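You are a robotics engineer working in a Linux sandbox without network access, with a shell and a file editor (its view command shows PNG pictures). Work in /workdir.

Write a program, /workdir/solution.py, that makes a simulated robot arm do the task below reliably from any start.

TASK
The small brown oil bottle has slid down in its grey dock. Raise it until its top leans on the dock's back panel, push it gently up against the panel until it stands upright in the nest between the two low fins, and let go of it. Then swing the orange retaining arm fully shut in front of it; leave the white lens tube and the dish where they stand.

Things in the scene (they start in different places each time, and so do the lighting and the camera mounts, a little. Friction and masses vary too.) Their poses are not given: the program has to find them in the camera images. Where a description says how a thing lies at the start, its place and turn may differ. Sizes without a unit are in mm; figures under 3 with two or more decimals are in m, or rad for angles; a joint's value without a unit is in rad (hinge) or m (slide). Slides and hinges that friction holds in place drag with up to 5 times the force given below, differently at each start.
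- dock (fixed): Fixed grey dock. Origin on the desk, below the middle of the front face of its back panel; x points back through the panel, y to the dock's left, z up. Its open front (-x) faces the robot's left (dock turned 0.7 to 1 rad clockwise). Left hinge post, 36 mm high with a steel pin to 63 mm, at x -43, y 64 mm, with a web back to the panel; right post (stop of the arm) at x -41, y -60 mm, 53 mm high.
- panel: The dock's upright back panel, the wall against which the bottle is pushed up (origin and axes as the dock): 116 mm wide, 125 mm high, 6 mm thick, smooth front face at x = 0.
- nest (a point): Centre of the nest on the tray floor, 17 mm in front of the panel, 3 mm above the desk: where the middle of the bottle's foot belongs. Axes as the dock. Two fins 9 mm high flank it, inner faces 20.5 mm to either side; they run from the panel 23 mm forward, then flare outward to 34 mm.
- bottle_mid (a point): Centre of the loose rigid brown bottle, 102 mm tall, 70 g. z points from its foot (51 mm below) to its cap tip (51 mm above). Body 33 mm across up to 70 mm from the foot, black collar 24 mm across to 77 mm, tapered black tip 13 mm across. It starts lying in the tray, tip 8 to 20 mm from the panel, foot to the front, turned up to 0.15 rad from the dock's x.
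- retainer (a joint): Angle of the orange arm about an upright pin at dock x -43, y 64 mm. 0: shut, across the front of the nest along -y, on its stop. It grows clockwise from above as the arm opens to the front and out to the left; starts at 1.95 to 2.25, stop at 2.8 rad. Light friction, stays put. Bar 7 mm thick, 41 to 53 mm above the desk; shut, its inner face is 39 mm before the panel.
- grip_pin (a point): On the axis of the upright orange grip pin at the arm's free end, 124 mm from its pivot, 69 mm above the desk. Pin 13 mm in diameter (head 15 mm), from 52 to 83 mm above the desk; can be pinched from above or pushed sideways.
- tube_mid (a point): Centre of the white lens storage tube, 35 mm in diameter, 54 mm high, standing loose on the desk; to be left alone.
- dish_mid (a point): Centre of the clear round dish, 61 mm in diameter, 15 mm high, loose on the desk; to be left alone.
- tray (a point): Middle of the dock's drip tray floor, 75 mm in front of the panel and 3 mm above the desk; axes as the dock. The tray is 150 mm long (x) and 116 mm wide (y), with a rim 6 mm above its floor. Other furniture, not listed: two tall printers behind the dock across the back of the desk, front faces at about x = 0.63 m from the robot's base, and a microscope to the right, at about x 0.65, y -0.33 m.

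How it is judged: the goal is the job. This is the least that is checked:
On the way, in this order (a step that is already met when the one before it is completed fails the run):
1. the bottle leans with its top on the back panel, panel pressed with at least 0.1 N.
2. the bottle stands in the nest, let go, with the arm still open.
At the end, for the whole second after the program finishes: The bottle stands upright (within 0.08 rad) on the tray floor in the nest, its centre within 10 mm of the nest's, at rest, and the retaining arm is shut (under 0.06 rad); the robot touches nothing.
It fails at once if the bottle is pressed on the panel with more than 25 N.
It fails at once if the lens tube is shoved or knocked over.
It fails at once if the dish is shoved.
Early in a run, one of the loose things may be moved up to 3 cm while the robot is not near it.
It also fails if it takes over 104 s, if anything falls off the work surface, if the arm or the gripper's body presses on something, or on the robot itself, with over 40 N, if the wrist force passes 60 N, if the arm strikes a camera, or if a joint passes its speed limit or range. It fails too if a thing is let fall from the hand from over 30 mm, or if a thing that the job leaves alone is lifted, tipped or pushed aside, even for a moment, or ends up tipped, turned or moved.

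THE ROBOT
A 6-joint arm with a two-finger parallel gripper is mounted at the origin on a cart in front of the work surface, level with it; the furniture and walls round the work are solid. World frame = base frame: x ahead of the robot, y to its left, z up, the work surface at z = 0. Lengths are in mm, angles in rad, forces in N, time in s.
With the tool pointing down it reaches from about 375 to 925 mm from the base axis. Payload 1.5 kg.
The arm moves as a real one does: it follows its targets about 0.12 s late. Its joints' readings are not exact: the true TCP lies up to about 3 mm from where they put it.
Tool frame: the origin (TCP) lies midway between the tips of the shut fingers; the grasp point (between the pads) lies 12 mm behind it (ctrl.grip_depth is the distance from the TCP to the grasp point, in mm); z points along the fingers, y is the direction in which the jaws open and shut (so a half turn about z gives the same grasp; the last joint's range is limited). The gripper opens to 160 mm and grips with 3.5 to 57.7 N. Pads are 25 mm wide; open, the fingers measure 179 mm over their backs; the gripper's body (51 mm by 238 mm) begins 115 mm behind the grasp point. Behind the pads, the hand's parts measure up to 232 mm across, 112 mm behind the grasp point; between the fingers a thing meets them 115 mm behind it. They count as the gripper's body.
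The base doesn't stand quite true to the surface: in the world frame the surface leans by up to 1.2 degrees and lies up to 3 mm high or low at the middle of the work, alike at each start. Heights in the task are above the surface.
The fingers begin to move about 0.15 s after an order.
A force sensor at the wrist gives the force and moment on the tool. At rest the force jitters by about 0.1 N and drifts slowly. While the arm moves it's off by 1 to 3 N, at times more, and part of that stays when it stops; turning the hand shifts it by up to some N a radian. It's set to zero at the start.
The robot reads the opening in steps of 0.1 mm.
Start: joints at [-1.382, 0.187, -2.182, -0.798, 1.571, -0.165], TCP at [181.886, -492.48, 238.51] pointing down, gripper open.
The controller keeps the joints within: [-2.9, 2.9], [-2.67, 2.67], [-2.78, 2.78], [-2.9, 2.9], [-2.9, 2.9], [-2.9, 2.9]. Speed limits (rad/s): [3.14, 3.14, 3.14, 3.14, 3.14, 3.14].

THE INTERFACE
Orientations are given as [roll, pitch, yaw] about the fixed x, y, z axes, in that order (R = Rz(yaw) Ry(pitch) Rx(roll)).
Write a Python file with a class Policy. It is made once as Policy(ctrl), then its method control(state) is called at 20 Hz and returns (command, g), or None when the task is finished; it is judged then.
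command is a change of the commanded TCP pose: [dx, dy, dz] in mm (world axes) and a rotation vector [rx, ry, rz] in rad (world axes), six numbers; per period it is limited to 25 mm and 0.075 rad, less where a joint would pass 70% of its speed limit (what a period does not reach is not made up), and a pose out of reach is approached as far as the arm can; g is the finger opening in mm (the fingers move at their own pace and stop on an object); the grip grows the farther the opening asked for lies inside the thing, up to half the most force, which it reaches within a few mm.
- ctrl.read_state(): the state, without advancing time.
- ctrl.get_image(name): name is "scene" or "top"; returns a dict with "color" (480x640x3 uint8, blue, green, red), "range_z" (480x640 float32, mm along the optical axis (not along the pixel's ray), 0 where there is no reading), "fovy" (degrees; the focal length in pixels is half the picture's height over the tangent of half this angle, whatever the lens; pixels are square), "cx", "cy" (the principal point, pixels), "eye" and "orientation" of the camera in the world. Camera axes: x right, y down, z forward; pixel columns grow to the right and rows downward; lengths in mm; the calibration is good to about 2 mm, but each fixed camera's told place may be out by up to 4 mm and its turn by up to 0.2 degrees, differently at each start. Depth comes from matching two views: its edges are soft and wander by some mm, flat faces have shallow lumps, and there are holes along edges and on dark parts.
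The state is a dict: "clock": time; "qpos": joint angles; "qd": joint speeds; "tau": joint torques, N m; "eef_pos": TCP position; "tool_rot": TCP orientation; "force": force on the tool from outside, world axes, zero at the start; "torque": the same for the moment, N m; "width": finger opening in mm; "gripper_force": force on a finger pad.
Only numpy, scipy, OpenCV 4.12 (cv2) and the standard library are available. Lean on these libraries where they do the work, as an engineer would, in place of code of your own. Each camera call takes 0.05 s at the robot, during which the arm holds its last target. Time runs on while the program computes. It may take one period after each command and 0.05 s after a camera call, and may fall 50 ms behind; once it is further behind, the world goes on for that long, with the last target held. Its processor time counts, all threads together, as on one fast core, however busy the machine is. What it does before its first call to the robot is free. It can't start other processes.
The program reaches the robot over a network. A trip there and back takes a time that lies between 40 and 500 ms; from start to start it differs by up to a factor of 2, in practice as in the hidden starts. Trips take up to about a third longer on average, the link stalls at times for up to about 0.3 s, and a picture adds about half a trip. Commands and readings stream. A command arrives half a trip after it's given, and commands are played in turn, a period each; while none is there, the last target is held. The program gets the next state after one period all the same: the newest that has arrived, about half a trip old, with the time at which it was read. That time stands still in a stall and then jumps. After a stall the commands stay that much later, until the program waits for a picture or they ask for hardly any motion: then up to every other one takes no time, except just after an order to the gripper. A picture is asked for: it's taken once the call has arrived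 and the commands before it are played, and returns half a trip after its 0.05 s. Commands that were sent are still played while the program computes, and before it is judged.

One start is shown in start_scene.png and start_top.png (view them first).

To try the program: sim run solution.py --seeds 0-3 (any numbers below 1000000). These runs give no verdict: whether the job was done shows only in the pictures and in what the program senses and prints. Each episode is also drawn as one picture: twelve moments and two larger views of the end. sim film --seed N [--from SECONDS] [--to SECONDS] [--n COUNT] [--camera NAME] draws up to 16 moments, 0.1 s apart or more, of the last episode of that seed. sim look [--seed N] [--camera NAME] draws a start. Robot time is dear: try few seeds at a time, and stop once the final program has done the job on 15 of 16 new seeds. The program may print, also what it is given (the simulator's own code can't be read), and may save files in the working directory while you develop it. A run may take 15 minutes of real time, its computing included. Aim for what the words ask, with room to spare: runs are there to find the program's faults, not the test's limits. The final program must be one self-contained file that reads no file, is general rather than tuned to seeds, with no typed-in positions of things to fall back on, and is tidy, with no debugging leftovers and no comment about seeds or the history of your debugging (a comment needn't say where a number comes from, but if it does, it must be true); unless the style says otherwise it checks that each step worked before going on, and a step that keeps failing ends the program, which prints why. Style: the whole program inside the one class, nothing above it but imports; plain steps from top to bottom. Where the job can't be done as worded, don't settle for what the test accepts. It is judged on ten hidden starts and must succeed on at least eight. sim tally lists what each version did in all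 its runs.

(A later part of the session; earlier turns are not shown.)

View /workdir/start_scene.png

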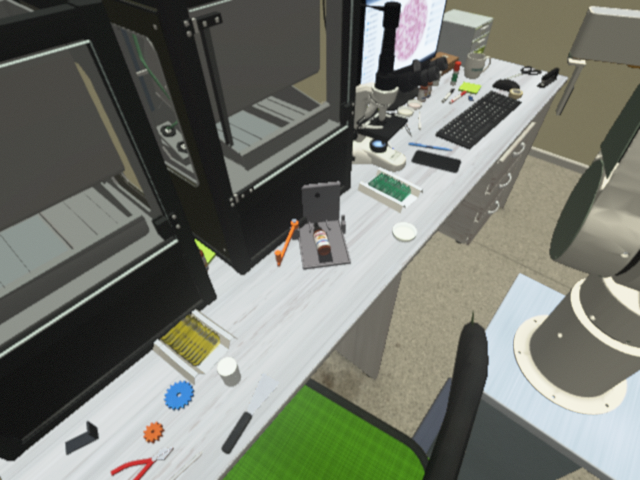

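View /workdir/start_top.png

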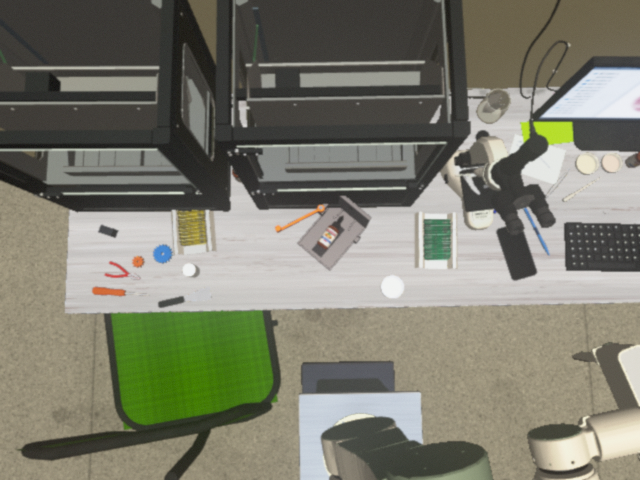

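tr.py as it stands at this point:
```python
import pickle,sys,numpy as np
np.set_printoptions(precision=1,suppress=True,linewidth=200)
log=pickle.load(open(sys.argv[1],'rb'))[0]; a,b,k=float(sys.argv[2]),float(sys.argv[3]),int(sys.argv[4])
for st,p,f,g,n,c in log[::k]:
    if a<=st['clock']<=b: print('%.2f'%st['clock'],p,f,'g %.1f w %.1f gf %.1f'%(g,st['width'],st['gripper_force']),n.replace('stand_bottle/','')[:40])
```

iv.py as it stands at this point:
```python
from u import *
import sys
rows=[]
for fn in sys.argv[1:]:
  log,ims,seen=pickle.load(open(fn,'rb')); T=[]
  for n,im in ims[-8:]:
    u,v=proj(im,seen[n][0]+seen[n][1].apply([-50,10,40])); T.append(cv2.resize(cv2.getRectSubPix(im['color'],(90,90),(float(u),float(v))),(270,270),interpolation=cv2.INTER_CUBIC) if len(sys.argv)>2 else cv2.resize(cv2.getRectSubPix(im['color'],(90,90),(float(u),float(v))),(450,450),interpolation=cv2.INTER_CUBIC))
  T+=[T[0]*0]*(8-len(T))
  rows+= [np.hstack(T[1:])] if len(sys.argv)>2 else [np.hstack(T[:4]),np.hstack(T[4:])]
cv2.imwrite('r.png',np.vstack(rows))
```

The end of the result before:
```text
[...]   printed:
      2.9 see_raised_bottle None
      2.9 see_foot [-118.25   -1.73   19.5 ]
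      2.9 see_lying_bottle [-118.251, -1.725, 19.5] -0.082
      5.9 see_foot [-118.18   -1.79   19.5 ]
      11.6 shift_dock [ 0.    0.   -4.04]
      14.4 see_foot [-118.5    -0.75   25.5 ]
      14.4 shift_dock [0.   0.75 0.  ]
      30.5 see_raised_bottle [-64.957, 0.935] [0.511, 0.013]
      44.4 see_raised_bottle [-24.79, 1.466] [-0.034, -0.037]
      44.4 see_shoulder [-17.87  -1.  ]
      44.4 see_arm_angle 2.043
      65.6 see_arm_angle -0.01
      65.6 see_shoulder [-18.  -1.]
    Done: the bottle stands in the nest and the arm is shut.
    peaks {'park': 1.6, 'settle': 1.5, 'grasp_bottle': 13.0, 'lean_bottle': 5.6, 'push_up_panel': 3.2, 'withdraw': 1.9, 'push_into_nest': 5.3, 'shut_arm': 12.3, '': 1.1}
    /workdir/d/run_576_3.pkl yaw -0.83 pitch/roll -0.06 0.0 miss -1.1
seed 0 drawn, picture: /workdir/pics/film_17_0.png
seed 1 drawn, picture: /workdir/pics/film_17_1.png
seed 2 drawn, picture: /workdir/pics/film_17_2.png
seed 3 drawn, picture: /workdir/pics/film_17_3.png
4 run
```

```bash
cd /workdir; python3 tr.py d/run_600_104.pkl 9.5 18 2; echo; python3 tr.py d/run_523_136.pkl 12 28 4; echo; python3 tr.py d/run_603_4.pkl 11 31 4;  python3 tr.py d/run_603_4.pkl 50 66 4; python3 iv.py d/run_523_136.pkl d/run_600_104.pkl d/run_603_4.pkl d/run_576_3.pkl
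```

View /workdir/r.png

```text
9.57 [-94.6  -0.8   8.2] [-0.1  0.7  0.3] g 47.0 w 47.0 gf 0.0 grasp_bottle/feel
9.67 [-94.6  -0.8   7.9] [0.  0.7 0.2] g 47.0 w 47.0 gf 0.0 grasp_bottle/feel
9.78 [-94.6  -0.8   7.6] [-0.   0.5  0.3] g 47.0 w 47.0 gf 0.0 grasp_bottle/feel
9.88 [-94.6  -0.8   7.3] [-0.1  0.5  0.2] g 47.0 w 47.0 gf 0.0 grasp_bottle/feel
9.97 [-94.6  -0.7   7. ] [-0.2  0.4  0. ] g 47.0 w 47.0 gf 0.0 grasp_bottle/feel
10.06 [-94.6  -0.7   6.7] [-0.1  0.5  0.1] g 47.0 w 47.0 gf 0.0 grasp_bottle/feel
10.18 [-94.6  -0.7   6.4] [-0.   0.7  0.3] g 47.0 w 47.0 gf 0.0 grasp_bottle/feel
10.24 [-94.6  -0.7   6.2] [0.1 0.6 0.2] g 47.0 w 47.0 gf 0.0 grasp_bottle/feel
10.38 [-94.6  -0.7   3.5] [-1.7 -1.3  5.4] g 47.0 w 47.0 gf 2.6 grasp_bottle/move/follow
10.48 [-94.6  -0.6   3.5] [-3.6 -3.2 10. ] g 47.0 w 47.0 gf 4.8 grasp_bottle/move/follow
10.57 [-94.6  -0.6   3.5] [-4.9 -4.5 13. ] g 28.0 w 47.0 gf 6.4 grasp_bottle/pinch/set_fingers/wait
10.68 [-94.6  -0.6   3.5] [-4.3 -3.9 11. ] g 28.0 w 47.0 gf 5.5 grasp_bottle/pinch/set_fingers/wait
10.78 [-94.5  -0.6   3.6] [-0.   0.6 -0. ] g 28.0 w 47.0 gf 0.0 grasp_bottle/pinch/set_fingers/wait
10.88 [-94.5  -0.5   4.1] [0.3 0.9 0.2] g 28.0 w 47.0 gf 0.0 grasp_bottle/pinch/set_fingers/wait
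10.97 [-94.5  -0.5   4.2] [0.2 0.7 0.1] g 28.0 w 38.8 gf 0.0 grasp_bottle/pinch/set_fingers/wait
11.07 [-94.6  -0.6   4.3] [ 0.1  0.8 -0.5] g 28.0 w 31.5 gf 28.6 grasp_bottle/pinch/set_fingers/wait
11.17 [-94.6  -0.6   4.3] [ 0.4  0.8 -0.7] g 28.0 w 31.5 gf 28.6 grasp_bottle/pinch/set_fingers/wait
11.28 [-94.5  -0.5   4.5] [ 0.3  0.6 -0.7] g 28.0 w 31.5 gf 28.6 grasp_bottle/pinch/set_fingers/wait
11.38 [-94.5  -0.5   4.6] [ 0.3  0.8 -0.6] g 31.6 w 31.5 gf 28.6 grasp_bottle/pinch/set_fingers/wait
11.47 [-94.5  -0.5   4.6] [ 0.3  0.5 -0.7] g 31.6 w 31.5 gf 28.6 grasp_bottle/pinch/set_fingers/wait
11.58 [-94.5  -0.5   4.6] [ 0.4  0.8 -0.6] g 31.6 w 31.5 gf 28.6 grasp_bottle/pinch/set_fingers/wait
11.67 [-94.6  -0.6   4.6] [ 0.3  0.4 -0.9] g 31.6 w 31.6 gf 18.6 grasp_bottle/pinch/set_fingers/wait
11.77 [-94.6  -0.6   4.5] [ 0.3  0.6 -0.7] g 31.6 w 31.9 gf 9.7 grasp_bottle/pinch/set_fingers/wait
11.88 [-94.6  -0.6   4.5] [ 0.3  0.6 -0.8] g 31.6 w 31.9 gf 9.5 grasp_bottle/pinch/set_fingers/wait
11.98 [-94.6  -0.6   4.5] [ 0.4  0.6 -0.9] g 31.6 w 31.9 gf 9.5 grasp_bottle/pinch/set_fingers/wait
12.07 [-94.6  -0.6   4.5] [ 0.2  0.5 -0.8] g 31.8 w 31.9 gf 9.5 grasp_bottle/pinch/set_fingers/wait
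12.17 [-94.6  -0.6   4.5] [ 0.3  0.4 -0.8] g 31.8 w 31.9 gf 9.5 grasp_bottle/pinch/set_fingers/wait
12.28 [-94.6  -0.7   4.5] [ 0.4  0.6 -0.8] g 31.8 w 31.9 gf 9.5 grasp_bottle/pinch/set_fingers/wait
12.35 [-94.6  -0.7   4.5] [ 0.4  0.5 -0.7] g 31.8 w 31.9 gf 8.5 grasp_bottle/pinch/set_fingers/wait
12.47 [-94.6  -0.7   4.5] [ 0.3  0.5 -0.7] g 31.8 w 32.0 gf 6.1 grasp_bottle/pinch/set_fingers/wait
12.57 [-94.6  -0.7   4.5] [ 0.3  0.5 -0.6] g 31.8 w 32.0 gf 6.1 grasp_bottle/pinch/set_fingers/wait
12.68 [-94.6  -0.7   4.5] [ 0.3  0.7 -0.6] g 31.8 w 32.0 gf 6.1 grasp_bottle/pinch/set_fingers/wait
12.77 [-94.6  -0.7   4.5] [ 0.2  0.4 -0.6] g 31.8 w 32.0 gf 6.1 grasp_bottle/carry/move/follow
12.88 [-94.6  -0.7   4.5] [ 0.3  0.5 -0.6] g 31.8 w 32.0 gf 6.1 grasp_bottle/carry/move/follow
12.96 [-94.6  -0.7   4.5] [ 0.3  0.5 -0.6] g 31.8 w 32.0 gf 6.1 grasp_bottle/carry/move/follow
13.07 [-94.8  -0.9   4.9] [-0.1  0.6 -0.8] g 31.8 w 32.0 gf 6.1 grasp_bottle/carry/move/follow
13.18 [-94.8  -0.8   6.8] [-0.2  0.6 -0.7] g 31.8 w 32.0 gf 6.1 grasp_bottle/carry/move/follow
13.28 [-94.5  -0.5   9.5] [-0.   1.1 -0.4] g 31.8 w 32.0 gf 6.1 grasp_bottle/carry/move/follow
13.38 [-94.4  -0.3  10.9] [-0.   0.8 -0.3] g 31.8 w 32.0 gf 6.1 grasp_bottle/carry/move/follow
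13.47 [-94.6  -0.6  10.7] [-0.1  0.5 -0.5] g 31.8 w 32.0 gf 6.1 grasp_bottle/wait
13.58 [-94.9  -0.7  10.4] [-0.2  0.2 -0.8] g 31.8 w 32.0 gf 6.1 grasp_bottle/wait
13.95 [-94.5   2.4  10.8] [-0.1  0.6 -0.9] g 31.8 w 32.0 gf 6.1 lean_bottle/carry/move/follow
14.04 [-94.5   2.5  10.7] [-0.   0.7 -0.7] g 31.8 w 32.0 gf 6.1 lean_bottle/carry/move/follow
14.16 [-94.6   2.5  10.5] [-0.1  0.8 -0.6] g 31.8 w 32.0 gf 6.1 lean_bottle/carry/move/follow
14.26 [-93.7   2.9  11. ] [ 0.3  0.4 -0.3] g 31.8 w 32.0 gf 6.1 lean_bottle/carry/move/follow
14.36 [-93.2   3.   11.3] [-0.2  0.3 -0.6] g 31.8 w 32.0 gf 6.1 lean_bottle/carry/move/follow
14.46 [-92.8   2.6  11.4] [-0.3  0.7 -1.1] g 31.8 w 32.0 gf 6.1 lean_bottle/carry/move/follow
14.56 [-92.    2.6  11.8] [-0.3  0.9 -0.8] g 31.8 w 32.0 gf 6.1 lean_bottle/carry/move/follow
14.63 [-91.2   2.6  12.2] [ 0.   0.7 -0.6] g 31.8 w 32.0 gf 6.1 lean_bottle/carry/move/follow
14.72 [-90.1   2.6  12.7] [-0.1  0.5 -0.4] g 31.8 w 32.0 gf 6.1 lean_bottle/carry/move/follow
14.85 [-88.5   2.5  13.6] [-0.4  0.7 -0. ] g 31.8 w 32.0 gf 6.1 lean_bottle/carry/move/follow
14.96 [-87.    2.5  14.4] [-0.1  0.2 -0.6] g 31.8 w 32.0 gf 6.1 lean_bottle/carry/move/follow
15.05 [-85.7   2.4  15.1] [-0.7  0.6 -0.4] g 31.8 w 32.0 gf 6.1 lean_bottle/carry/move/follow
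15.14 [-84.5   2.3  15.8] [-0.2  0.4 -0.3] g 31.8 w 32.0 gf 6.1 lean_bottle/carry/move/follow
15.22 [-83.5   2.3  16.4] [-0.5  0.7 -0.9] g 31.8 w 32.0 gf 6.1 lean_bottle/carry/move/follow
15.34 [-82.7   1.5  16.9] [-0.4  0.4 -0.9] g 31.8 w 32.0 gf 6.1 lean_bottle/carry/move/follow
15.44 [-81.7   1.4  17.5] [-0.3  0.7 -0. ] g 31.8 w 32.0 gf 6.1 lean_bottle/carry/move/follow
15.53 [-80.9   1.4  18. ] [-0.9  0.7 -0.6] g 31.8 w 32.0 gf 6.1 lean_bottle/carry/move/follow
15.64 [-80.    1.1  18.7] [-0.9  0.3 -0.8] g 31.8 w 32.0 gf 6.1 lean_bottle/carry/move/follow
15.73 [-79.4   0.8  19.3] [-1.   0.9 -0.8] g 31.8 w 32.0 gf 6.1 lean_bottle/carry/move/follow
15.85 [-78.5   0.6  20.2] [-0.8  0.6 -0.3] g 31.8 w 32.0 gf 6.1 lean_bottle/carry/move/follow
15.96 [-77.9   0.7  20.7] [-0.7  0.2 -0.2] g 31.8 w 32.0 gf 6.1 lean_bottle/carry/move/follow
16.05 [-76.8   1.1  21. ] [-1.2  0.5 -0.4] g 31.8 w 32.0 gf 6.1 lean_bottle/carry/move/follow
16.14 [-73.9   0.8  21.1] [-0.7  0.3 -0.6] g 31.8 w 32.0 gf 6.1 lean_bottle/carry/move/follow
16.26 [-69.8   0.7  21.1] [-0.7  0.7 -0.3] g 31.8 w 32.0 gf 6.1 lean_bottle/carry/move/follow
16.35 [-66.8   0.5  21.1] [-0.4  0.3 -0.3] g 31.8 w 32.0 gf 6.1 lean_bottle/slide_up_to/carry/move/follo
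16.45 [-64.3   0.3  20.8] [-0.3  0.7 -0.4] g 31.8 w 32.0 gf 6.1 lean_bottle/slide_up_to/carry/move/follo
16.55 [-63.2   0.2  20.7] [-0.7  0.6 -0.4] g 31.8 w 32.0 gf 6.1 lean_bottle/slide_up_to/carry/move/follo
16.65 [-63.1   0.3  20.6] [-0.8  0.7 -0.2] g 31.8 w 32.0 gf 6.1 lean_bottle/slide_up_to/carry/move/follo
16.75 [-63.    0.3  20.6] [-1.   0.5  0. ] g 31.8 w 32.0 gf 6.1 lean_bottle/slide_up_to/carry/move/follo
16.84 [-62.5   0.4  20.6] [-0.7  0.6 -0.4] g 31.8 w 32.0 gf 6.1 lean_bottle/slide_up_to/carry/move/follo
16.95 [-61.7   0.3  20.6] [-0.8  0.3 -0.2] g 31.8 w 32.0 gf 6.1 lean_bottle/slide_up_to/carry/move/follo
17.04 [-60.8   0.3  20.6] [-0.6  0.3 -0.3] g 31.8 w 32.0 gf 6.1 lean_bottle/slide_up_to/carry/move/follo
17.14 [-59.7   0.3  20.6] [-0.8  0.6 -0.3] g 31.8 w 32.0 gf 6.1 lean_bottle/slide_up_to/carry/move/follo
17.23 [-58.6   0.3  20.7] [-0.7  0.7 -0.3] g 31.8 w 32.0 gf 6.1 lean_bottle/slide_up_to/carry/move/follo
17.34 [-57.2   0.3  20.7] [-0.5  0.4 -1. ] g 31.8 w 32.0 gf 6.1 lean_bottle/slide_up_to/carry/move/follo
17.46 [-55.9   0.3  20.6] [-1.2  0.7 -0.3] g 31.8 w 32.0 gf 6.1 lean_bottle/slide_up_to/carry/move/follo
17.52 [-55.3   0.3  20.4] [-1.4  0.8 -0.8] g 31.8 w 32.0 gf 5.0 lean_bottle/slide_up_to/carry/move/follo
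17.65 [-52.8   0.2  21.1] [-0.4  0.2  0.5] g 31.8 w 31.9 gf 0.1 lean_bottle/slide_up_to/carry/move/follo
17.75 [-51.6   0.3  21.2] [-0.7  0.8  0.4] g 31.8 w 31.8 gf 0.0 lean_bottle/slide_up_to/carry/move/follo
17.85 [-50.6   0.3  21.1] [-0.6  1.   0.5] g 31.8 w 31.8 gf 0.0 lean_bottle/slide_up_to/carry/move/follo
17.94 [-49.8   0.3  21. ] [-0.6  0.7  0.5] g 31.8 w 31.8 gf 0.0 lean_bottle/slide_up_to/carry/move/follo

12.17 [-87.    7.5   7. ] [-0.2 -0.3  0.2] g 28.0 w 47.0 gf 0.0 grasp_bottle/pinch/set_fingers/wait
12.37 [-87.    7.5   7.3] [-0.4 -0.1 -0.3] g 28.0 w 31.5 gf 28.9 grasp_bottle/pinch/set_fingers/wait
12.56 [-87.1   7.4   7.4] [-0.6 -0.3 -0.5] g 28.0 w 31.5 gf 28.8 grasp_bottle/pinch/set_fingers/wait
12.76 [-87.    7.5   7.6] [-0.4 -0.2 -0.3] g 31.6 w 31.5 gf 28.8 grasp_bottle/pinch/set_fingers/wait
12.94 [-87.    7.5   7.6] [-0.4 -0.2 -0.5] g 31.6 w 31.5 gf 21.4 grasp_bottle/pinch/set_fingers/wait
13.16 [-87.    7.5   7.6] [-0.4 -0.2 -0.4] g 31.6 w 31.8 gf 3.4 grasp_bottle/pinch/set_fingers/wait
13.35 [-87.    7.5   7.6] [-0.4 -0.2 -0.3] g 31.6 w 31.8 gf 3.4 grasp_bottle/pinch/set_fingers/wait
13.55 [-87.    7.5   7.6] [-0.4 -0.2 -0.5] g 31.6 w 31.8 gf 3.4 grasp_bottle/pinch/set_fingers/wait
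13.75 [-87.1   7.4   7.6] [-0.5 -0.4 -0.4] g 31.6 w 31.6 gf 5.1 grasp_bottle/pinch/set_fingers/wait
13.96 [-87.1   7.4   7.6] [-0.5 -0.4 -0.2] g 31.6 w 31.6 gf 5.1 grasp_bottle/pinch/set_fingers/wait
14.15 [-87.1   7.4   7.6] [-0.6 -0.2 -0.4] g 31.6 w 31.6 gf 5.1 grasp_bottle/carry/move/follow
14.35 [-87.2   7.    8.6] [-0.3 -0.3 -0.7] g 31.6 w 31.6 gf 5.1 grasp_bottle/carry/move/follow
14.54 [-87.    7.7  13.1] [-0.3 -0.5 -0.3] g 31.6 w 31.6 gf 5.1 grasp_bottle/carry/move/follow
14.76 [-87.6   6.3  13.9] [-0.5 -0.3 -0.8] g 31.6 w 31.6 gf 5.1 grasp_bottle/carry/move/follow
14.97 [-87.3   2.1  13.7] [-0.4 -0.5 -0.2] g 31.6 w 31.6 gf 5.1 grasp_bottle/wait
15.37 [-87.    0.6  13.6] [-0.3 -0.3 -0.5] g 31.6 w 31.6 gf 5.1 lean_bottle/carry/move/follow
15.58 [-86.5   0.8  13.8] [ 0.1 -0.2 -0.5] g 31.6 w 31.6 gf 5.1 lean_bottle/carry/move/follow
15.78 [-85.7   0.5  14.1] [-0.2 -0.1 -0.9] g 31.6 w 31.6 gf 5.1 lean_bottle/carry/move/follow
15.97 [-85.7   0.5  14.8] [-0.5  0.  -0.7] g 31.6 w 31.6 gf 5.1 lean_bottle/carry/move/follow
16.18 [-85.    0.6  16.1] [-0.1 -0.2 -0.6] g 31.6 w 31.6 gf 5.1 lean_bottle/carry/move/follow
16.37 [-84.1   0.7  17.6] [ 0.1 -0.6 -0.8] g 31.6 w 31.6 gf 5.1 lean_bottle/carry/move/follow
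16.57 [-84.4   0.9  19. ] [-1.2 -0.  -0.6] g 31.6 w 31.6 gf 5.1 lean_bottle/carry/move/follow
16.77 [-82.6   1.1  20.7] [-0.7 -0.4 -1. ] g 31.6 w 31.6 gf 5.1 lean_bottle/carry/move/follow
16.97 [-82.3   0.9  21.7] [-0.2 -0.7 -1.2] g 31.6 w 31.6 gf 5.1 lean_bottle/carry/move/follow
17.18 [-81.2   0.5  22.5] [-0.6 -0.2 -1.1] g 31.6 w 31.6 gf 5.1 lean_bottle/carry/move/follow
17.37 [-79.9   0.4  23.1] [ 0.2 -0.4 -1.2] g 31.6 w 31.6 gf 5.1 lean_bottle/carry/move/follow
17.58 [-75.6  -0.   23. ] [-0.6 -0.2 -1.5] g 31.6 w 31.6 gf 5.1 lean_bottle/carry/move/follow
17.78 [-68.9   0.   23. ] [-0.4 -0.3 -0.9] g 31.6 w 31.6 gf 5.1 lean_bottle/slide_up_to/carry/move/follo
17.98 [-65.2   0.1  23. ] [-0.2 -0.2 -0.8] g 31.6 w 31.6 gf 5.1 lean_bottle/slide_up_to/carry/move/follo
18.18 [-64.7   0.3  23.1] [-0.2  0.1 -1.1] g 31.6 w 31.6 gf 5.1 lean_bottle/slide_up_to/carry/move/follo
18.38 [-63.4   0.3  23.1] [-0.3 -0.2 -0.8] g 31.6 w 31.6 gf 5.1 lean_bottle/slide_up_to/carry/move/follo
18.57 [-61.3   0.3  23.2] [-0.1 -0.3 -0.7] g 31.6 w 31.6 gf 5.1 lean_bottle/slide_up_to/carry/move/follo
18.77 [-59.4   0.3  23.2] [-0.4 -0.3 -1.1] g 31.6 w 31.6 gf 5.1 lean_bottle/slide_up_to/carry/move/follo
18.98 [-56.7   0.3  23.3] [-0.1 -0.5 -1.3] g 31.6 w 31.6 gf 5.1 lean_bottle/slide_up_to/carry/move/follo
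19.17 [-55.1   0.1  22.9] [-2.3 -0.1 -1.6] g 31.6 w 31.6 gf 4.6 lean_bottle/slide_up_to/carry/move/follo
19.38 [-52.2   0.3  23.3] [-2.1 -0.4 -1.7] g 31.6 w 31.6 gf 4.7 lean_bottle/slide_up_to/carry/move/follo
19.57 [-50.6   0.3  23.4] [-1.7 -0.  -1.3] g 31.6 w 31.6 gf 4.7 lean_bottle/slide_up_to/feel/settle/wait
19.77 [-50.3   0.3  23.4] [-3.1 -0.3 -0.8] g 31.6 w 31.6 gf 4.7 lean_bottle/slide_up_to/feel/settle/wait
19.97 [-50.1   0.4  23.5] [-2.7 -0.  -0.8] g 31.6 w 31.6 gf 4.7 lean_bottle/slide_up_to/feel/wait
20.18 [-50.1   0.4  23.5] [-3.1  0.  -0.9] g 31.6 w 31.6 gf 4.7 lean_bottle/slide_up_to/feel
20.38 [-49.8   0.4  23.5] [-3.2 -0.9  0.8] g 31.6 w 31.6 gf 4.8 lean_bottle/slide_up_to/move/follow
20.57 [-49.7   0.7  23.3] [-4.6 -2.3  5.2] g 31.6 w 31.6 gf 4.8 lean_bottle/slide_up_to/move/follow
20.77 [-49.7   0.7  23.4] [-3.5 -1.1  2.2] g 36.0 w 31.6 gf 4.7 lean_bottle/set_fingers/wait
20.98 [-48.5   0.2  23.7] [ 0.8 -0.4 -0.4] g 36.0 w 35.1 gf 0.0 lean_bottle/set_fingers/wait
21.18 [-49.1   0.5  23.8] [-0.5 -0.1 -0.2] g 36.0 w 35.9 gf 0.0 lean_bottle/set_fingers/wait
21.38 [-49.3   0.5  23.8] [-0.4 -0.3  0.1] g 28.0 w 36.0 gf 0.0 push_up_panel/pinch/set_fingers/wait
21.57 [-49.4   0.3  23.8] [-0.4  0.1 -0.3] g 28.0 w 36.0 gf 0.0 push_up_panel/pinch/set_fingers/wait
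21.77 [-49.5   0.3  23.7] [-0.3  0.  -0.3] g 28.0 w 31.5 gf 28.8 push_up_panel/pinch/set_fingers/wait
21.98 [-49.7   0.3  23.7] [-0.2 -0.1 -0. ] g 28.0 w 31.5 gf 28.8 push_up_panel/pinch/set_fingers/wait
22.15 [-49.8   0.3  23.7] [-0.3 -0.2 -0.2] g 31.6 w 31.5 gf 28.8 push_up_panel/pinch/set_fingers/wait
22.38 [-49.9   0.3  23.7] [-0.2  0.1 -0.1] g 31.6 w 31.6 gf 14.0 push_up_panel/pinch/set_fingers/wait
22.57 [-49.9   0.3  23.7] [-0.3 -0.1 -0.1] g 31.6 w 31.8 gf 3.2 push_up_panel/pinch/set_fingers/wait
22.77 [-49.9   0.3  23.7] [-0.1 -0.1 -0.3] g 31.6 w 31.8 gf 3.2 push_up_panel/pinch/set_fingers/wait
22.98 [-49.9   0.3  23.7] [-0.3  0.1 -0.1] g 31.6 w 31.8 gf 3.2 push_up_panel/pinch/set_fingers/wait
23.18 [-49.9   0.3  23.7] [-0.2 -0.1 -0. ] g 31.6 w 31.6 gf 5.2 push_up_panel/pinch/set_fingers/wait
23.38 [-49.9   0.3  23.7] [-0.2 -0.1 -0.2] g 31.6 w 31.6 gf 5.2 push_up_panel/pinch/set_fingers/wait
23.57 [-49.9   0.3  23.7] [-0.3 -0.1 -0. ] g 31.6 w 31.6 gf 5.2 push_up_panel/carry/move/follow
23.77 [-50.1   0.2  23.8] [-0.4  0.1 -0.7] g 31.6 w 31.6 gf 5.2 push_up_panel/slide_up_to/carry/move/fol
23.98 [-50.2   0.3  25.6] [-0.3 -0.3 -1.2] g 31.6 w 31.6 gf 5.2 push_up_panel/slide_up_to/carry/move/fol
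24.06 [-50.2   0.4  25.7] [-0.2 -0.2 -1.4] g 31.6 w 31.6 gf 5.2 push_up_panel/slide_up_to/carry/move/fol
24.38 [-50.    0.3  25.7] [-0.1 -0.3 -1.2] g 31.6 w 31.6 gf 5.2 push_up_panel/slide_up_to/carry/move/fol
24.57 [-49.4   0.1  25.6] [-1.8  0.2 -1.1] g 31.6 w 31.6 gf 5.1 push_up_panel/slide_up_to/carry/move/fol
24.78 [-47.1  -0.3  25.5] [-2.5 -0.6 -1.5] g 31.6 w 31.6 gf 5.1 push_up_panel/slide_up_to/carry/move/fol
24.96 [-44.5   0.1  25.8] [-2.1 -0.3 -1.6] g 31.6 w 31.6 gf 5.1 push_up_panel/slide_up_to/carry/move/fol
25.16 [-41.6   0.2  26. ] [-1.8 -0.4 -1.2] g 31.6 w 31.6 gf 5.1 push_up_panel/slide_up_to/carry/move/fol
25.38 [-38.7   0.5  26.3] [-3.  -0.2 -0.1] g 31.6 w 31.6 gf 5.1 push_up_panel/slide_up_to/carry/move/fol
25.58 [-36.4   0.6  26.5] [-3.2  0.   0.9] g 31.6 w 31.6 gf 5.1 push_up_panel/slide_up_to/carry/move/fol
25.77 [-34.7   0.6  26.6] [-4.5 -0.4  2.6] g 31.6 w 31.6 gf 5.1 push_up_panel/slide_up_to/feel/settle/wa
25.97 [-33.7   0.6  26.6] [-4.5 -0.5  3.2] g 31.6 w 31.6 gf 5.1 push_up_panel/slide_up_to/feel/settle/wa
26.18 [-33.5   0.6  26.6] [-4.8 -0.3  3.6] g 31.6 w 31.6 gf 5.1 push_up_panel/slide_up_to/feel/wait
26.38 [-33.5   0.6  26.5] [-5.  -0.2  3.8] g 31.6 w 31.6 gf 5.1 push_up_panel/slide_up_to/feel
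26.57 [-33.4   0.6  26.4] [-6.2 -1.5  7.1] g 31.6 w 31.6 gf 5.1 push_up_panel/slide_up_to/move/follow
< truncated lines 156-180 >
....7 gf 6.6 lean_bottle/carry/move/follow
14.77 [-89.6   5.   21.3] [ 0.1  0.  -0.8] g 32.5 w 32.7 gf 6.6 lean_bottle/carry/move/follow
14.97 [-90.    4.5  21.3] [ 0.2 -0.5 -0.7] g 32.5 w 32.7 gf 6.6 lean_bottle/carry/move/follow
15.18 [-89.4   3.8  22.3] [-0.3 -0.1 -0.6] g 32.5 w 32.7 gf 6.6 lean_bottle/carry/move/follow
15.38 [-88.6   3.2  23.3] [-0.2  0.1 -0.4] g 32.5 w 32.7 gf 6.6 lean_bottle/carry/move/follow
15.57 [-87.7   2.8  24.5] [-0.5  0.  -0.3] g 32.5 w 32.7 gf 6.6 lean_bottle/carry/move/follow
15.78 [-86.8   2.5  25.6] [-0.2  0.3 -0.7] g 32.5 w 32.7 gf 6.6 lean_bottle/carry/move/follow
15.97 [-86.1   2.2  26.5] [ 0.   0.2 -0.7] g 32.5 w 32.7 gf 6.5 lean_bottle/carry/move/follow
16.18 [-85.    1.6  27.4] [-0.1  0.2 -0.8] g 32.5 w 32.7 gf 6.5 lean_bottle/carry/move/follow
16.38 [-83.5   1.4  28.4] [-0.1 -0.2 -0.6] g 32.5 w 32.7 gf 6.5 lean_bottle/carry/move/follow
16.57 [-79.    1.4  28.7] [-0.3 -0.1 -0.6] g 32.5 w 32.7 gf 6.5 lean_bottle/carry/move/follow
16.77 [-72.1   1.1  28.7] [-0.  -0.4 -0.9] g 32.5 w 32.7 gf 6.5 lean_bottle/slide_up_to/carry/move/follo
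16.98 [-68.4   1.1  28.8] [ 0.3 -0.1 -0.7] g 32.5 w 32.7 gf 6.5 lean_bottle/slide_up_to/carry/move/follo
17.18 [-68.4   1.2  28.5] [-0.2 -0.4 -0.8] g 32.5 w 32.7 gf 6.5 lean_bottle/slide_up_to/carry/move/follo
17.38 [-67.4   1.   28.2] [-0.5 -0.  -0.6] g 32.5 w 32.7 gf 6.5 lean_bottle/slide_up_to/carry/move/follo
17.58 [-65.5   0.8  27.9] [ 0.  -0.  -0.7] g 32.5 w 32.7 gf 6.5 lean_bottle/slide_up_to/carry/move/follo
17.77 [-63.1   0.9  28.3] [-0.2 -0.1 -1. ] g 32.5 w 32.7 gf 6.5 lean_bottle/slide_up_to/carry/move/follo
17.98 [-60.5   1.1  28.4] [-0.8 -0.2 -0.6] g 32.5 w 32.7 gf 6.5 lean_bottle/slide_up_to/carry/move/follo
18.18 [-57.9   1.1  28.6] [-0.6  0.2 -0.7] g 32.5 w 32.7 gf 4.4 lean_bottle/slide_up_to/carry/move/follo
18.37 [-55.6   1.   28.8] [-0.8  0.  -0.4] g 32.5 w 32.5 gf 2.3 lean_bottle/slide_up_to/carry/move/follo
18.58 [-54.    1.   28.8] [-0.9 -0.  -0.8] g 32.5 w 32.5 gf 1.5 lean_bottle/slide_up_to/feel/settle/wait
18.78 [-53.5   1.1  28.8] [-0.7  0.1 -0.8] g 32.5 w 32.5 gf 1.4 lean_bottle/slide_up_to/feel/settle/wait
18.97 [-53.5   1.1  28.8] [-0.9  0.1 -0.9] g 32.5 w 32.5 gf 1.4 lean_bottle/slide_up_to/feel/wait
19.16 [-53.5   1.1  28.8] [-0.9 -0.  -0.9] g 32.5 w 32.5 gf 1.4 lean_bottle/slide_up_to/feel
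19.38 [-53.4   1.1  28.8] [-0.8  0.  -1. ] g 32.5 w 32.5 gf 1.4 lean_bottle/slide_up_to/feel
19.57 [-53.2   1.4  28.8] [-0.6  0.  -0.7] g 32.5 w 32.5 gf 1.3 lean_bottle/slide_up_to/feel
19.77 [-53.4   1.1  27.8] [-0.3  0.1 -0.6] g 32.5 w 32.5 gf 1.3 lean_bottle/slide_up_to/feel
19.98 [-53.4   1.1  27.4] [-0.2  0.  -0.6] g 32.5 w 32.5 gf 1.3 lean_bottle/slide_up_to/feel
20.18 [-53.4   1.1  26.8] [-0.4 -0.1 -0.9] g 32.5 w 32.5 gf 1.3 lean_bottle/slide_up_to/feel
20.37 [-53.4   1.1  26.4] [-0.8 -0.4 -0.1] g 32.5 w 32.5 gf 1.3 lean_bottle/slide_up_to/feel
20.57 [-53.3   1.2  26.1] [-1.4 -0.5  1.7] g 32.5 w 32.5 gf 1.3 lean_bottle/slide_up_to/move/follow
20.78 [-53.2   1.3  26. ] [-0.7 -0.2  1. ] g 36.0 w 32.5 gf 1.2 lean_bottle/set_fingers/wait
20.98 [-53.4   1.2  26.2] [ 0.2 -0.1 -0. ] g 36.0 w 34.1 gf 0.0 lean_bottle/set_fingers/wait
21.17 [-53.4   1.1  26.4] [-0.1 -0.   0.2] g 36.0 w 35.9 gf 0.0 lean_bottle/set_fingers/wait
21.38 [-53.4   1.1  26.5] [-0.2  0.1 -0.1] g 28.0 w 36.0 gf 0.0 push_up_panel/pinch/set_fingers/wait
21.57 [-53.4   1.1  26.5] [-0.2 -0.  -0.1] g 28.0 w 36.0 gf 0.0 push_up_panel/pinch/set_fingers/wait
21.77 [-53.6   1.1  26.4] [-0.2  0.  -0.1] g 28.0 w 31.8 gf 28.8 push_up_panel/pinch/set_fingers/wait
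21.98 [-53.5   1.1  26.4] [-0.2  0.   0.1] g 28.0 w 31.8 gf 28.9 push_up_panel/pinch/set_fingers/wait
22.17 [-53.6   1.1  26.4] [-0.2 -0.  -0.1] g 31.9 w 31.8 gf 28.9 push_up_panel/pinch/set_fingers/wait
22.38 [-53.6   1.1  26.4] [-0.2 -0.  -0.1] g 31.9 w 31.8 gf 28.9 push_up_panel/pinch/set_fingers/wait
22.57 [-53.6   1.1  26.4] [-0.2 -0.  -0.1] g 31.9 w 32.1 gf 12.2 push_up_panel/pinch/set_fingers/wait
22.78 [-53.6   1.1  26.4] [-0.3 -0.2  0. ] g 31.9 w 32.1 gf 12.1 push_up_panel/pinch/set_fingers/wait
22.98 [-53.6   1.1  26.4] [-0.3  0.2 -0.1] g 32.1 w 32.1 gf 12.1 push_up_panel/pinch/set_fingers/wait
23.18 [-53.6   1.1  26.4] [-0.2  0.1  0. ] g 32.1 w 32.3 gf 7.2 push_up_panel/pinch/set_fingers/wait
23.38 [-53.6   1.1  26.4] [-0.2  0.   0.1] g 32.1 w 32.3 gf 6.9 push_up_panel/pinch/set_fingers/wait
23.57 [-53.6   1.1  26.4] [ 0.  -0.1  0. ] g 32.1 w 32.3 gf 6.9 push_up_panel/carry/move/follow
23.78 [-53.6   1.1  26.4] [-0.2 -0.1  0. ] g 32.1 w 32.3 gf 6.9 push_up_panel/carry/move/follow
23.98 [-53.6   1.   27.3] [-0.1 -0.2 -0.7] g 32.1 w 32.3 gf 6.9 push_up_panel/slide_up_to/carry/move/fol
24.18 [-53.5   1.2  28.5] [-0.2  0.3 -0.4] g 32.1 w 32.3 gf 6.9 push_up_panel/slide_up_to/carry/move/fol
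24.38 [-53.3   0.9  28.1] [-0.9  0.2 -0.6] g 32.1 w 32.3 gf 6.9 push_up_panel/slide_up_to/carry/move/fol
24.57 [-52.1   0.9  27.8] [-2.5 -0.  -1.2] g 32.1 w 32.3 gf 6.9 push_up_panel/slide_up_to/carry/move/fol
24.78 [-49.1   1.1  28.5] [-2.5 -0.  -1.2] g 32.1 w 32.3 gf 6.8 push_up_panel/slide_up_to/carry/move/fol
24.98 [-46.2   1.   28.8] [-2.2  0.1 -1.2] g 32.1 w 32.3 gf 6.6 push_up_panel/slide_up_to/carry/move/fol
25.06 [-45.    0.9  28.9] [-2.2 -0.1 -1.4] g 32.1 w 32.3 gf 6.6 push_up_panel/slide_up_to/carry/move/fol
25.38 [-42.    0.9  29. ] [-2.2 -0.4 -1.3] g 32.1 w 32.3 gf 6.3 push_up_panel/slide_up_to/carry/move/fol
25.57 [-39.7   1.   29.1] [-1.6 -0.1 -0.8] g 32.1 w 32.3 gf 6.1 push_up_panel/slide_up_to/carry/move/fol
25.77 [-38.    1.   29.2] [-1.6 -0.2 -1. ] g 32.1 w 32.3 gf 6.0 push_up_panel/slide_up_to/feel/settle/wa
25.98 [-37.    1.   29.2] [-1.3 -0.1 -1. ] g 32.1 w 32.3 gf 5.9 push_up_panel/slide_up_to/feel/settle/wa
26.17 [-36.8   1.   29.2] [-1.1  0.2 -1.1] g 32.1 w 32.3 gf 5.9 push_up_panel/slide_up_to/feel/wait
26.37 [-36.8   1.   29.2] [-1.3 -0.  -1.1] g 32.1 w 32.3 gf 5.9 push_up_panel/slide_up_to/feel
26.57 [-36.8   1.   29.2] [-1.2 -0.  -1.1] g 32.1 w 32.3 gf 5.9 push_up_panel/slide_up_to/feel
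26.77 [-36.7   1.2  29.3] [-1.1 -0.4 -0.7] g 32.1 w 32.3 gf 5.9 push_up_panel/slide_up_to/feel
26.98 [-36.7   1.1  28.4] [-1.2 -0.2 -0.6] g 32.1 w 32.3 gf 5.9 push_up_panel/slide_up_to/feel
27.18 [-36.7   1.   28. ] [-1.  -0.1 -0.3] g 32.1 w 32.3 gf 5.9 push_up_panel/slide_up_to/feel
27.38 [-36.6   1.1  27.8] [-1.8 -0.5  1.4] g 32.1 w 32.3 gf 5.9 push_up_panel/slide_up_to/move/follow
27.57 [-36.5   1.2  27.7] [-1.8 -1.   2.8] g 47.0 w 32.3 gf 5.9 push_up_panel/set_fingers/wait
27.77 [-36.6   1.2  27.8] [-0.6 -0.5  0.7] g 47.0 w 32.3 gf 5.9 push_up_panel/set_fingers/wait
27.98 [-36.7   1.   27.9] [-0.   0.   0.3] g 47.0 w 46.4 gf 0.0 push_up_panel/set_fingers/wait
28.18 [-36.7   1.   28. ] [ 0.  -0.   0.3] g 47.0 w 47.0 gf 0.0 push_up_panel/set_fingers/wait
28.36 [-36.7   1.   28.1] [-0.1 -0.1  0.1] g 47.0 w 47.0 gf 0.0 withdraw/move/follow
28.57 [-37.1   0.5  29.2] [0.4 0.1 0.2] g 47.0 w 47.0 gf 0.0 withdraw/move/follow
28.78 [-42.8  -0.9  37.3] [0.2 0.4 0.1] g 47.0 w 47.0 gf 0.0 withdraw/move/follow
28.97 [-51.1  -2.5  49.9] [-0.2 -0.  -0.2] g 47.0 w 47.0 gf 0.0 withdraw/move/follow
29.18 [-59.1  -4.2  61.9] [-0.2 -0.2  0.6] g 47.0 w 47.0 gf 0.0 withdraw/move/follow
29.38 [-61.7  -5.4  65.6] [ 0.  -0.1 -0.9] g 47.0 w 47.0 gf 0.0 withdraw/move/follow
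29.58 [-62.   -5.9  84.9] [ 0.3 -0.1 -0.6] g 47.0 w 47.0 gf 0.0 withdraw/move/follow
29.78 [-62.1  -5.2 122.7] [-0.4 -0.   0.2] g 47.0 w 47.0 gf 0.0 withdraw/park/move/follow
29.98 [-62.1  -4.5 149.3] [-0.  -0.9  1.7] g 47.0 w 47.0 gf 0.0 withdraw/park/move/follow
30.18 [-61.1  -8.6 149. ] [-1.3  0.8 -0.6] g 47.0 w 47.0 gf 0.0 withdraw/park/move/follow
30.38 [-52.3 -25.9 150.3] [ 0.1  0.1 -0.5] g 47.0 w 47.0 gf 0.0 withdraw/park/move/follow
30.57 [-36.5 -55.5 155.1] [ 0.2  0.1 -0.3] g 47.0 w 47.0 gf 0.0 withdraw/park/move/follow
30.63 [-30.9 -66.1 156.5] [-0.4 -0.3 -0.1] g 47.0 w 47.0 gf 0.0 withdraw/park/move/follow
30.98 [   0.  -120.1  169.9] [ 0.1 -0.7  1.3] g 47.0 w 47.0 gf 0.0 withdraw/park/move/follow
50.19 [-154.1  118.2  149.6] [-0.3  0.3 -0.1] g 29.0 w 29.0 gf 0.0 shut_arm/move/follow
50.39 [-152.9  122.4  145.3] [-0.4 -0.5  2. ] g 29.0 w 29.0 gf 0.0 shut_arm/move/follow
50.58 [-147.5  130.7  119.8] [-0.1  0.6  0.3] g 29.0 w 29.0 gf 0.0 shut_arm/move/follow
50.77 [-142.4  137.5   96.5] [-0.5  0.5 -1.3] g 29.0 w 29.0 gf 0.0 shut_arm/move/follow
50.97 [-140.8  140.2   94.6] [-0.4  0.1  0.6] g 29.0 w 29.0 gf 0.0 shut_arm/move/follow
51.19 [-140.6  140.4   92.1] [-0.7  0.1 -0.1] g 29.0 w 29.0 gf 0.0 shut_arm/move/follow
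51.38 [-140.5  140.1   86. ] [0.  0.3 0.3] g 29.0 w 29.0 gf 0.0 shut_arm/move/follow
51.59 [-140.5  140.    78.9] [-0.4  0.2  0.3] g 29.0 w 29.0 gf 0.0 shut_arm/move/follow
51.77 [-140.5  140.    73.2] [-0.3  0.   0. ] g 29.0 w 29.0 gf 0.0 shut_arm/move/follow
51.98 [-140.4  139.9   67.7] [-0.3  0.2  0.5] g 29.0 w 29.0 gf 0.0 shut_arm/move/follow
52.17 [-140.4  139.9   65.2] [-0.3  0.6  0.2] g 10.0 w 29.0 gf 0.0 shut_arm/pinch/set_fingers/wait
52.38 [-140.4  140.1   65. ] [-0.4  0.3  0.2] g 10.0 w 20.8 gf 0.0 shut_arm/pinch/set_fingers/wait
52.58 [-141.3  140.6   65.1] [-2.1  1.9 -0.2] g 10.0 w 13.7 gf 28.8 shut_arm/pinch/set_fingers/wait
52.78 [-141.3  140.6   65.1] [-3.   2.2 -0.5] g 13.8 w 13.7 gf 28.9 shut_arm/pinch/set_fingers/wait
52.99 [-141.3  140.6   65.1] [-3.7  2.5  0. ] g 13.8 w 13.7 gf 28.8 shut_arm/pinch/set_fingers/wait
53.17 [-141.2  140.5   65.1] [-4.3  2.7  0.1] g 13.8 w 14.1 gf 14.2 shut_arm/pinch/set_fingers/wait
53.38 [-141.2  140.5   65.1] [-4.6  2.9 -0.1] g 13.8 w 14.1 gf 14.1 shut_arm/pinch/set_fingers/wait
53.58 [-141.2  140.5   65.1] [-4.5  3.  -0. ] g 14.1 w 14.1 gf 14.2 shut_arm/pinch/set_fingers/wait
53.78 [-141.2  140.5   65.1] [-4.5  2.9 -0.2] g 14.1 w 14.4 gf 9.4 shut_arm/pinch/set_fingers/wait
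53.98 [-141.2  140.5   65.1] [-4.5  3.  -0.1] g 14.1 w 14.4 gf 8.9 shut_arm/pinch/set_fingers/wait
54.19 [-141.2  140.5   65.1] [-4.6  2.9 -0.1] g 14.3 w 14.4 gf 8.9 shut_arm/pinch/set_fingers/wait
54.39 [-141.2  140.5   65.1] [-4.5  2.9 -0.1] g 14.3 w 14.4 gf 8.9 shut_arm/pinch/set_fingers/wait
54.58 [-141.2  140.5   65.1] [-4.5  2.9  0. ] g 14.3 w 14.5 gf 7.0 shut_arm/pinch/set_fingers/wait
54.77 [-141.2  140.5   65.1] [-4.4  2.9 -0.1] g 14.3 w 14.5 gf 6.9 shut_arm/pinch/set_fingers/wait
54.98 [-141.2  140.5   65.1] [-4.4  2.9 -0.1] g 14.3 w 14.5 gf 6.9 shut_arm/follow
55.18 [-141.2  140.5   65.1] [-4.5  3.1  0.3] g 14.3 w 14.5 gf 6.9 shut_arm/follow
55.39 [-141.9  139.7   65.1] [-3.7  3.9 -0.3] g 14.3 w 14.5 gf 6.9 shut_arm/follow
55.58 [-144.   136.8   65.1] [-3.3  4.4  0.8] g 14.3 w 14.5 gf 6.9 shut_arm/follow
55.78 [-147.8  131.4   65.1] [-3.7  3.7  1.6] g 14.3 w 14.5 gf 6.9 shut_arm/follow
55.86 [-149.4  128.9   65.1] [-3.8  3.6  2.2] g 14.3 w 14.5 gf 6.9 shut_arm/follow
56.18 [-154.6  120.    65.2] [-3.6  4.3  1.9] g 14.3 w 14.5 gf 7.0 shut_arm/follow
56.39 [-159.   110.8   65.3] [-4.1  3.   2.2] g 14.3 w 14.5 gf 6.9 shut_arm/follow
56.59 [-163.4   99.6   65.4] [-4.2  2.   2.2] g 14.3 w 14.5 gf 6.9 shut_arm/follow
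56.79 [-166.8   87.7   65.5] [-3.   1.9  2. ] g 14.3 w 14.5 gf 6.7 shut_arm/follow
56.99 [-169.1   75.8   65.5] [-4.5  1.7  3.7] g 14.3 w 14.5 gf 6.0 shut_arm/follow
57.19 [-170.3   64.1   65.5] [-5.7  1.4  4.6] g 14.3 w 14.4 gf 5.0 shut_arm/follow
57.38 [-170.5   53.8   65.6] [-6.7  0.8  6.1] g 14.3 w 14.4 gf 4.0 shut_arm/follow
57.59 [-169.8   43.8   65.3] [-7.8  0.2  5.6] g 14.3 w 14.4 gf 3.2 shut_arm/follow
57.79 [-168.6   36.    65. ] [-8.1 -0.3  5.6] g 14.3 w 14.4 gf 2.9 shut_arm/follow
57.99 [-167.4   30.4   64.7] [-8.1 -1.6  5. ] g 23.0 w 14.4 gf 2.9 shut_arm/set_fingers/wait
58.18 [-166.4   27.1   64.3] [-7.4 -1.   3.7] g 23.0 w 14.4 gf 2.7 shut_arm/set_fingers/wait
58.37 [-165.    25.8   64.3] [-3.5 -0.2  1.3] g 23.0 w 17.6 gf 0.8 shut_arm/set_fingers/wait
58.59 [-163.5   25.4   64.4] [-0.4  0.3  0.1] g 23.0 w 22.9 gf 0.0 shut_arm/set_fingers/wait
58.78 [-164.    25.8   64.5] [-0.6 -0.1  0.1] g 23.0 w 23.1 gf 0.0 shut_arm/move/follow
58.98 [-164.    26.4   64.5] [-0.7 -0.1  0.1] g 23.0 w 23.1 gf 0.0 shut_arm/follow
59.19 [-161.8   30.6   65.1] [-0.4  0.5 -0. ] g 23.0 w 23.1 gf 0.0 shut_arm/follow
59.38 [-161.6   29.6   65.1] [-0.1 -0.1  0.1] g 23.0 w 23.1 gf 0.0 shut_arm/follow
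59.58 [-160.7   25.1   65. ] [-0.5  0.5  0.3] g 23.0 w 23.1 gf 0.3 shut_arm/follow
59.77 [-159.    18.6   65. ] [-2.8  0.1  1.1] g 23.0 w 23.1 gf 1.1 shut_arm/follow
59.98 [-154.4    8.8   64.6] [-2.8 -0.3  0.2] g 23.0 w 23.1 gf 1.0 shut_arm/follow
60.18 [-147.9   -1.7   64.8] [-2.4 -0.1 -0.3] g 23.0 w 23.1 gf 0.7 shut_arm/follow
60.38 [-139.8  -12.8   65. ] [-1.9  0.1  0.2] g 23.0 w 23.1 gf 0.5 shut_arm/follow
60.59 [-129.4  -24.4   65. ] [-1.3  0.  -0.1] g 23.0 w 23.1 gf 0.4 shut_arm/follow
60.78 [-118.7  -35.    64.8] [-0.7 -0.4  0.2] g 23.0 w 23.1 gf 0.3 shut_arm/follow
60.98 [-106.   -43.9   64.8] [-1.7 -0.2  0. ] g 23.0 w 23.1 gf 0.3 shut_arm/follow
61.18 [-92.8 -50.9  64.9] [-0.9  0.1  0.5] g 23.0 w 23.1 gf 0.3 shut_arm/follow
61.39 [-79.7 -56.   64.8] [-1.6 -0.7  0. ] g 23.0 w 23.1 gf 0.3 shut_arm/follow
61.59 [-68.4 -59.1  64.7] [-0.8 -0.3  0.3] g 23.0 w 23.1 gf 0.3 shut_arm/follow
61.78 [-59.2 -60.9  64.6] [-1.5 -0.3 -0.1] g 23.0 w 23.1 gf 0.3 shut_arm/follow
61.98 [-52.  -61.7  64.5] [-0.9 -0.2 -0.2] g 23.0 w 23.1 gf 0.3 shut_arm/follow
62.18 [-47.1 -60.8  64.6] [-0.8 -0.4 -0.3] g 23.0 w 23.1 gf 0.3 shut_arm/feel/settle/wait
62.39 [-45.4 -60.2  64.7] [-1.  -0.5 -0.1] g 23.0 w 23.1 gf 0.3 shut_arm/feel/settle/wait
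62.58 [-45.4 -60.1  64.7] [-1.1 -0.3 -0.1] g 23.0 w 23.1 gf 0.2 shut_arm/feel/wait
62.78 [-45.2 -59.9  64.8] [-0.9 -0.5 -0.6] g 23.0 w 23.1 gf 0.3 shut_arm/feel
62.98 [-45.2 -59.8  64.8] [-1.1 -0.4 -0.2] g 23.0 w 23.1 gf 0.3 shut_arm/feel
63.19 [-44.5 -59.7  64.9] [-1.3 -0.3 -0.4] g 23.0 w 23.1 gf 0.3 shut_arm/feel
63.39 [-43.9 -59.7  65. ] [-0.9 -0.3 -0.5] g 23.0 w 23.1 gf 0.3 shut_arm/feel
63.58 [-43.3 -59.7  65.1] [-0.8 -0.1 -0.4] g 23.0 w 23.1 gf 0.3 shut_arm/feel
63.78 [-42.7 -59.6  65.2] [-0.9 -0.2 -0.6] g 23.0 w 23.1 gf 0.3 shut_arm/feel
63.99 [-42.  -59.6  65.2] [-1.1 -0.5  0.1] g 23.0 w 23.1 gf 0.3 shut_arm/feel
64.18 [-41.5 -59.6  65.1] [-1.  -0.4  0.4] g 23.0 w 23.1 gf 0.3 shut_arm/feel
64.38 [-40.9 -59.6  65. ] [-1.  -0.1  0.5] g 23.0 w 23.1 gf 0.3 shut_arm/feel
64.59 [-40.4 -59.6  65. ] [-0.8 -0.   0.4] g 23.0 w 23.1 gf 0.3 shut_arm/feel
64.78 [-39.8 -59.7  64.9] [-1.   0.1  0.7] g 23.0 w 23.1 gf 0.3 shut_arm/feel
64.98 [-39.2 -59.7  64.9] [-0.9  0.1  0.5] g 23.0 w 23.1 gf 0.3 shut_arm/feel
65.18 [-38.8 -59.7  64.9] [-1.5 -0.2  0.9] g 23.0 w 23.1 gf 0.5 shut_arm/feel
65.39 [-38.6 -59.7  64.7] [-3.5 -1.3  2.4] g 23.0 w 23.1 gf 1.4 shut_arm/feel
65.59 [-38.5 -59.7  64.7] [-5.3 -1.9  3.9] g 23.0 w 23.1 gf 2.3 shut_arm/move/follow
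65.78 [-38.4 -59.7  64.6] [-6.  -2.2  4.5] g 23.0 w 23.1 gf 2.7 shut_arm/move/follow
65.97 [-38.7 -59.8  64.8] [-2.1  0.7  1.4] g 33.1 w 23.1 gf 0.7 shut_arm/withdraw/set_fingers/wait
```

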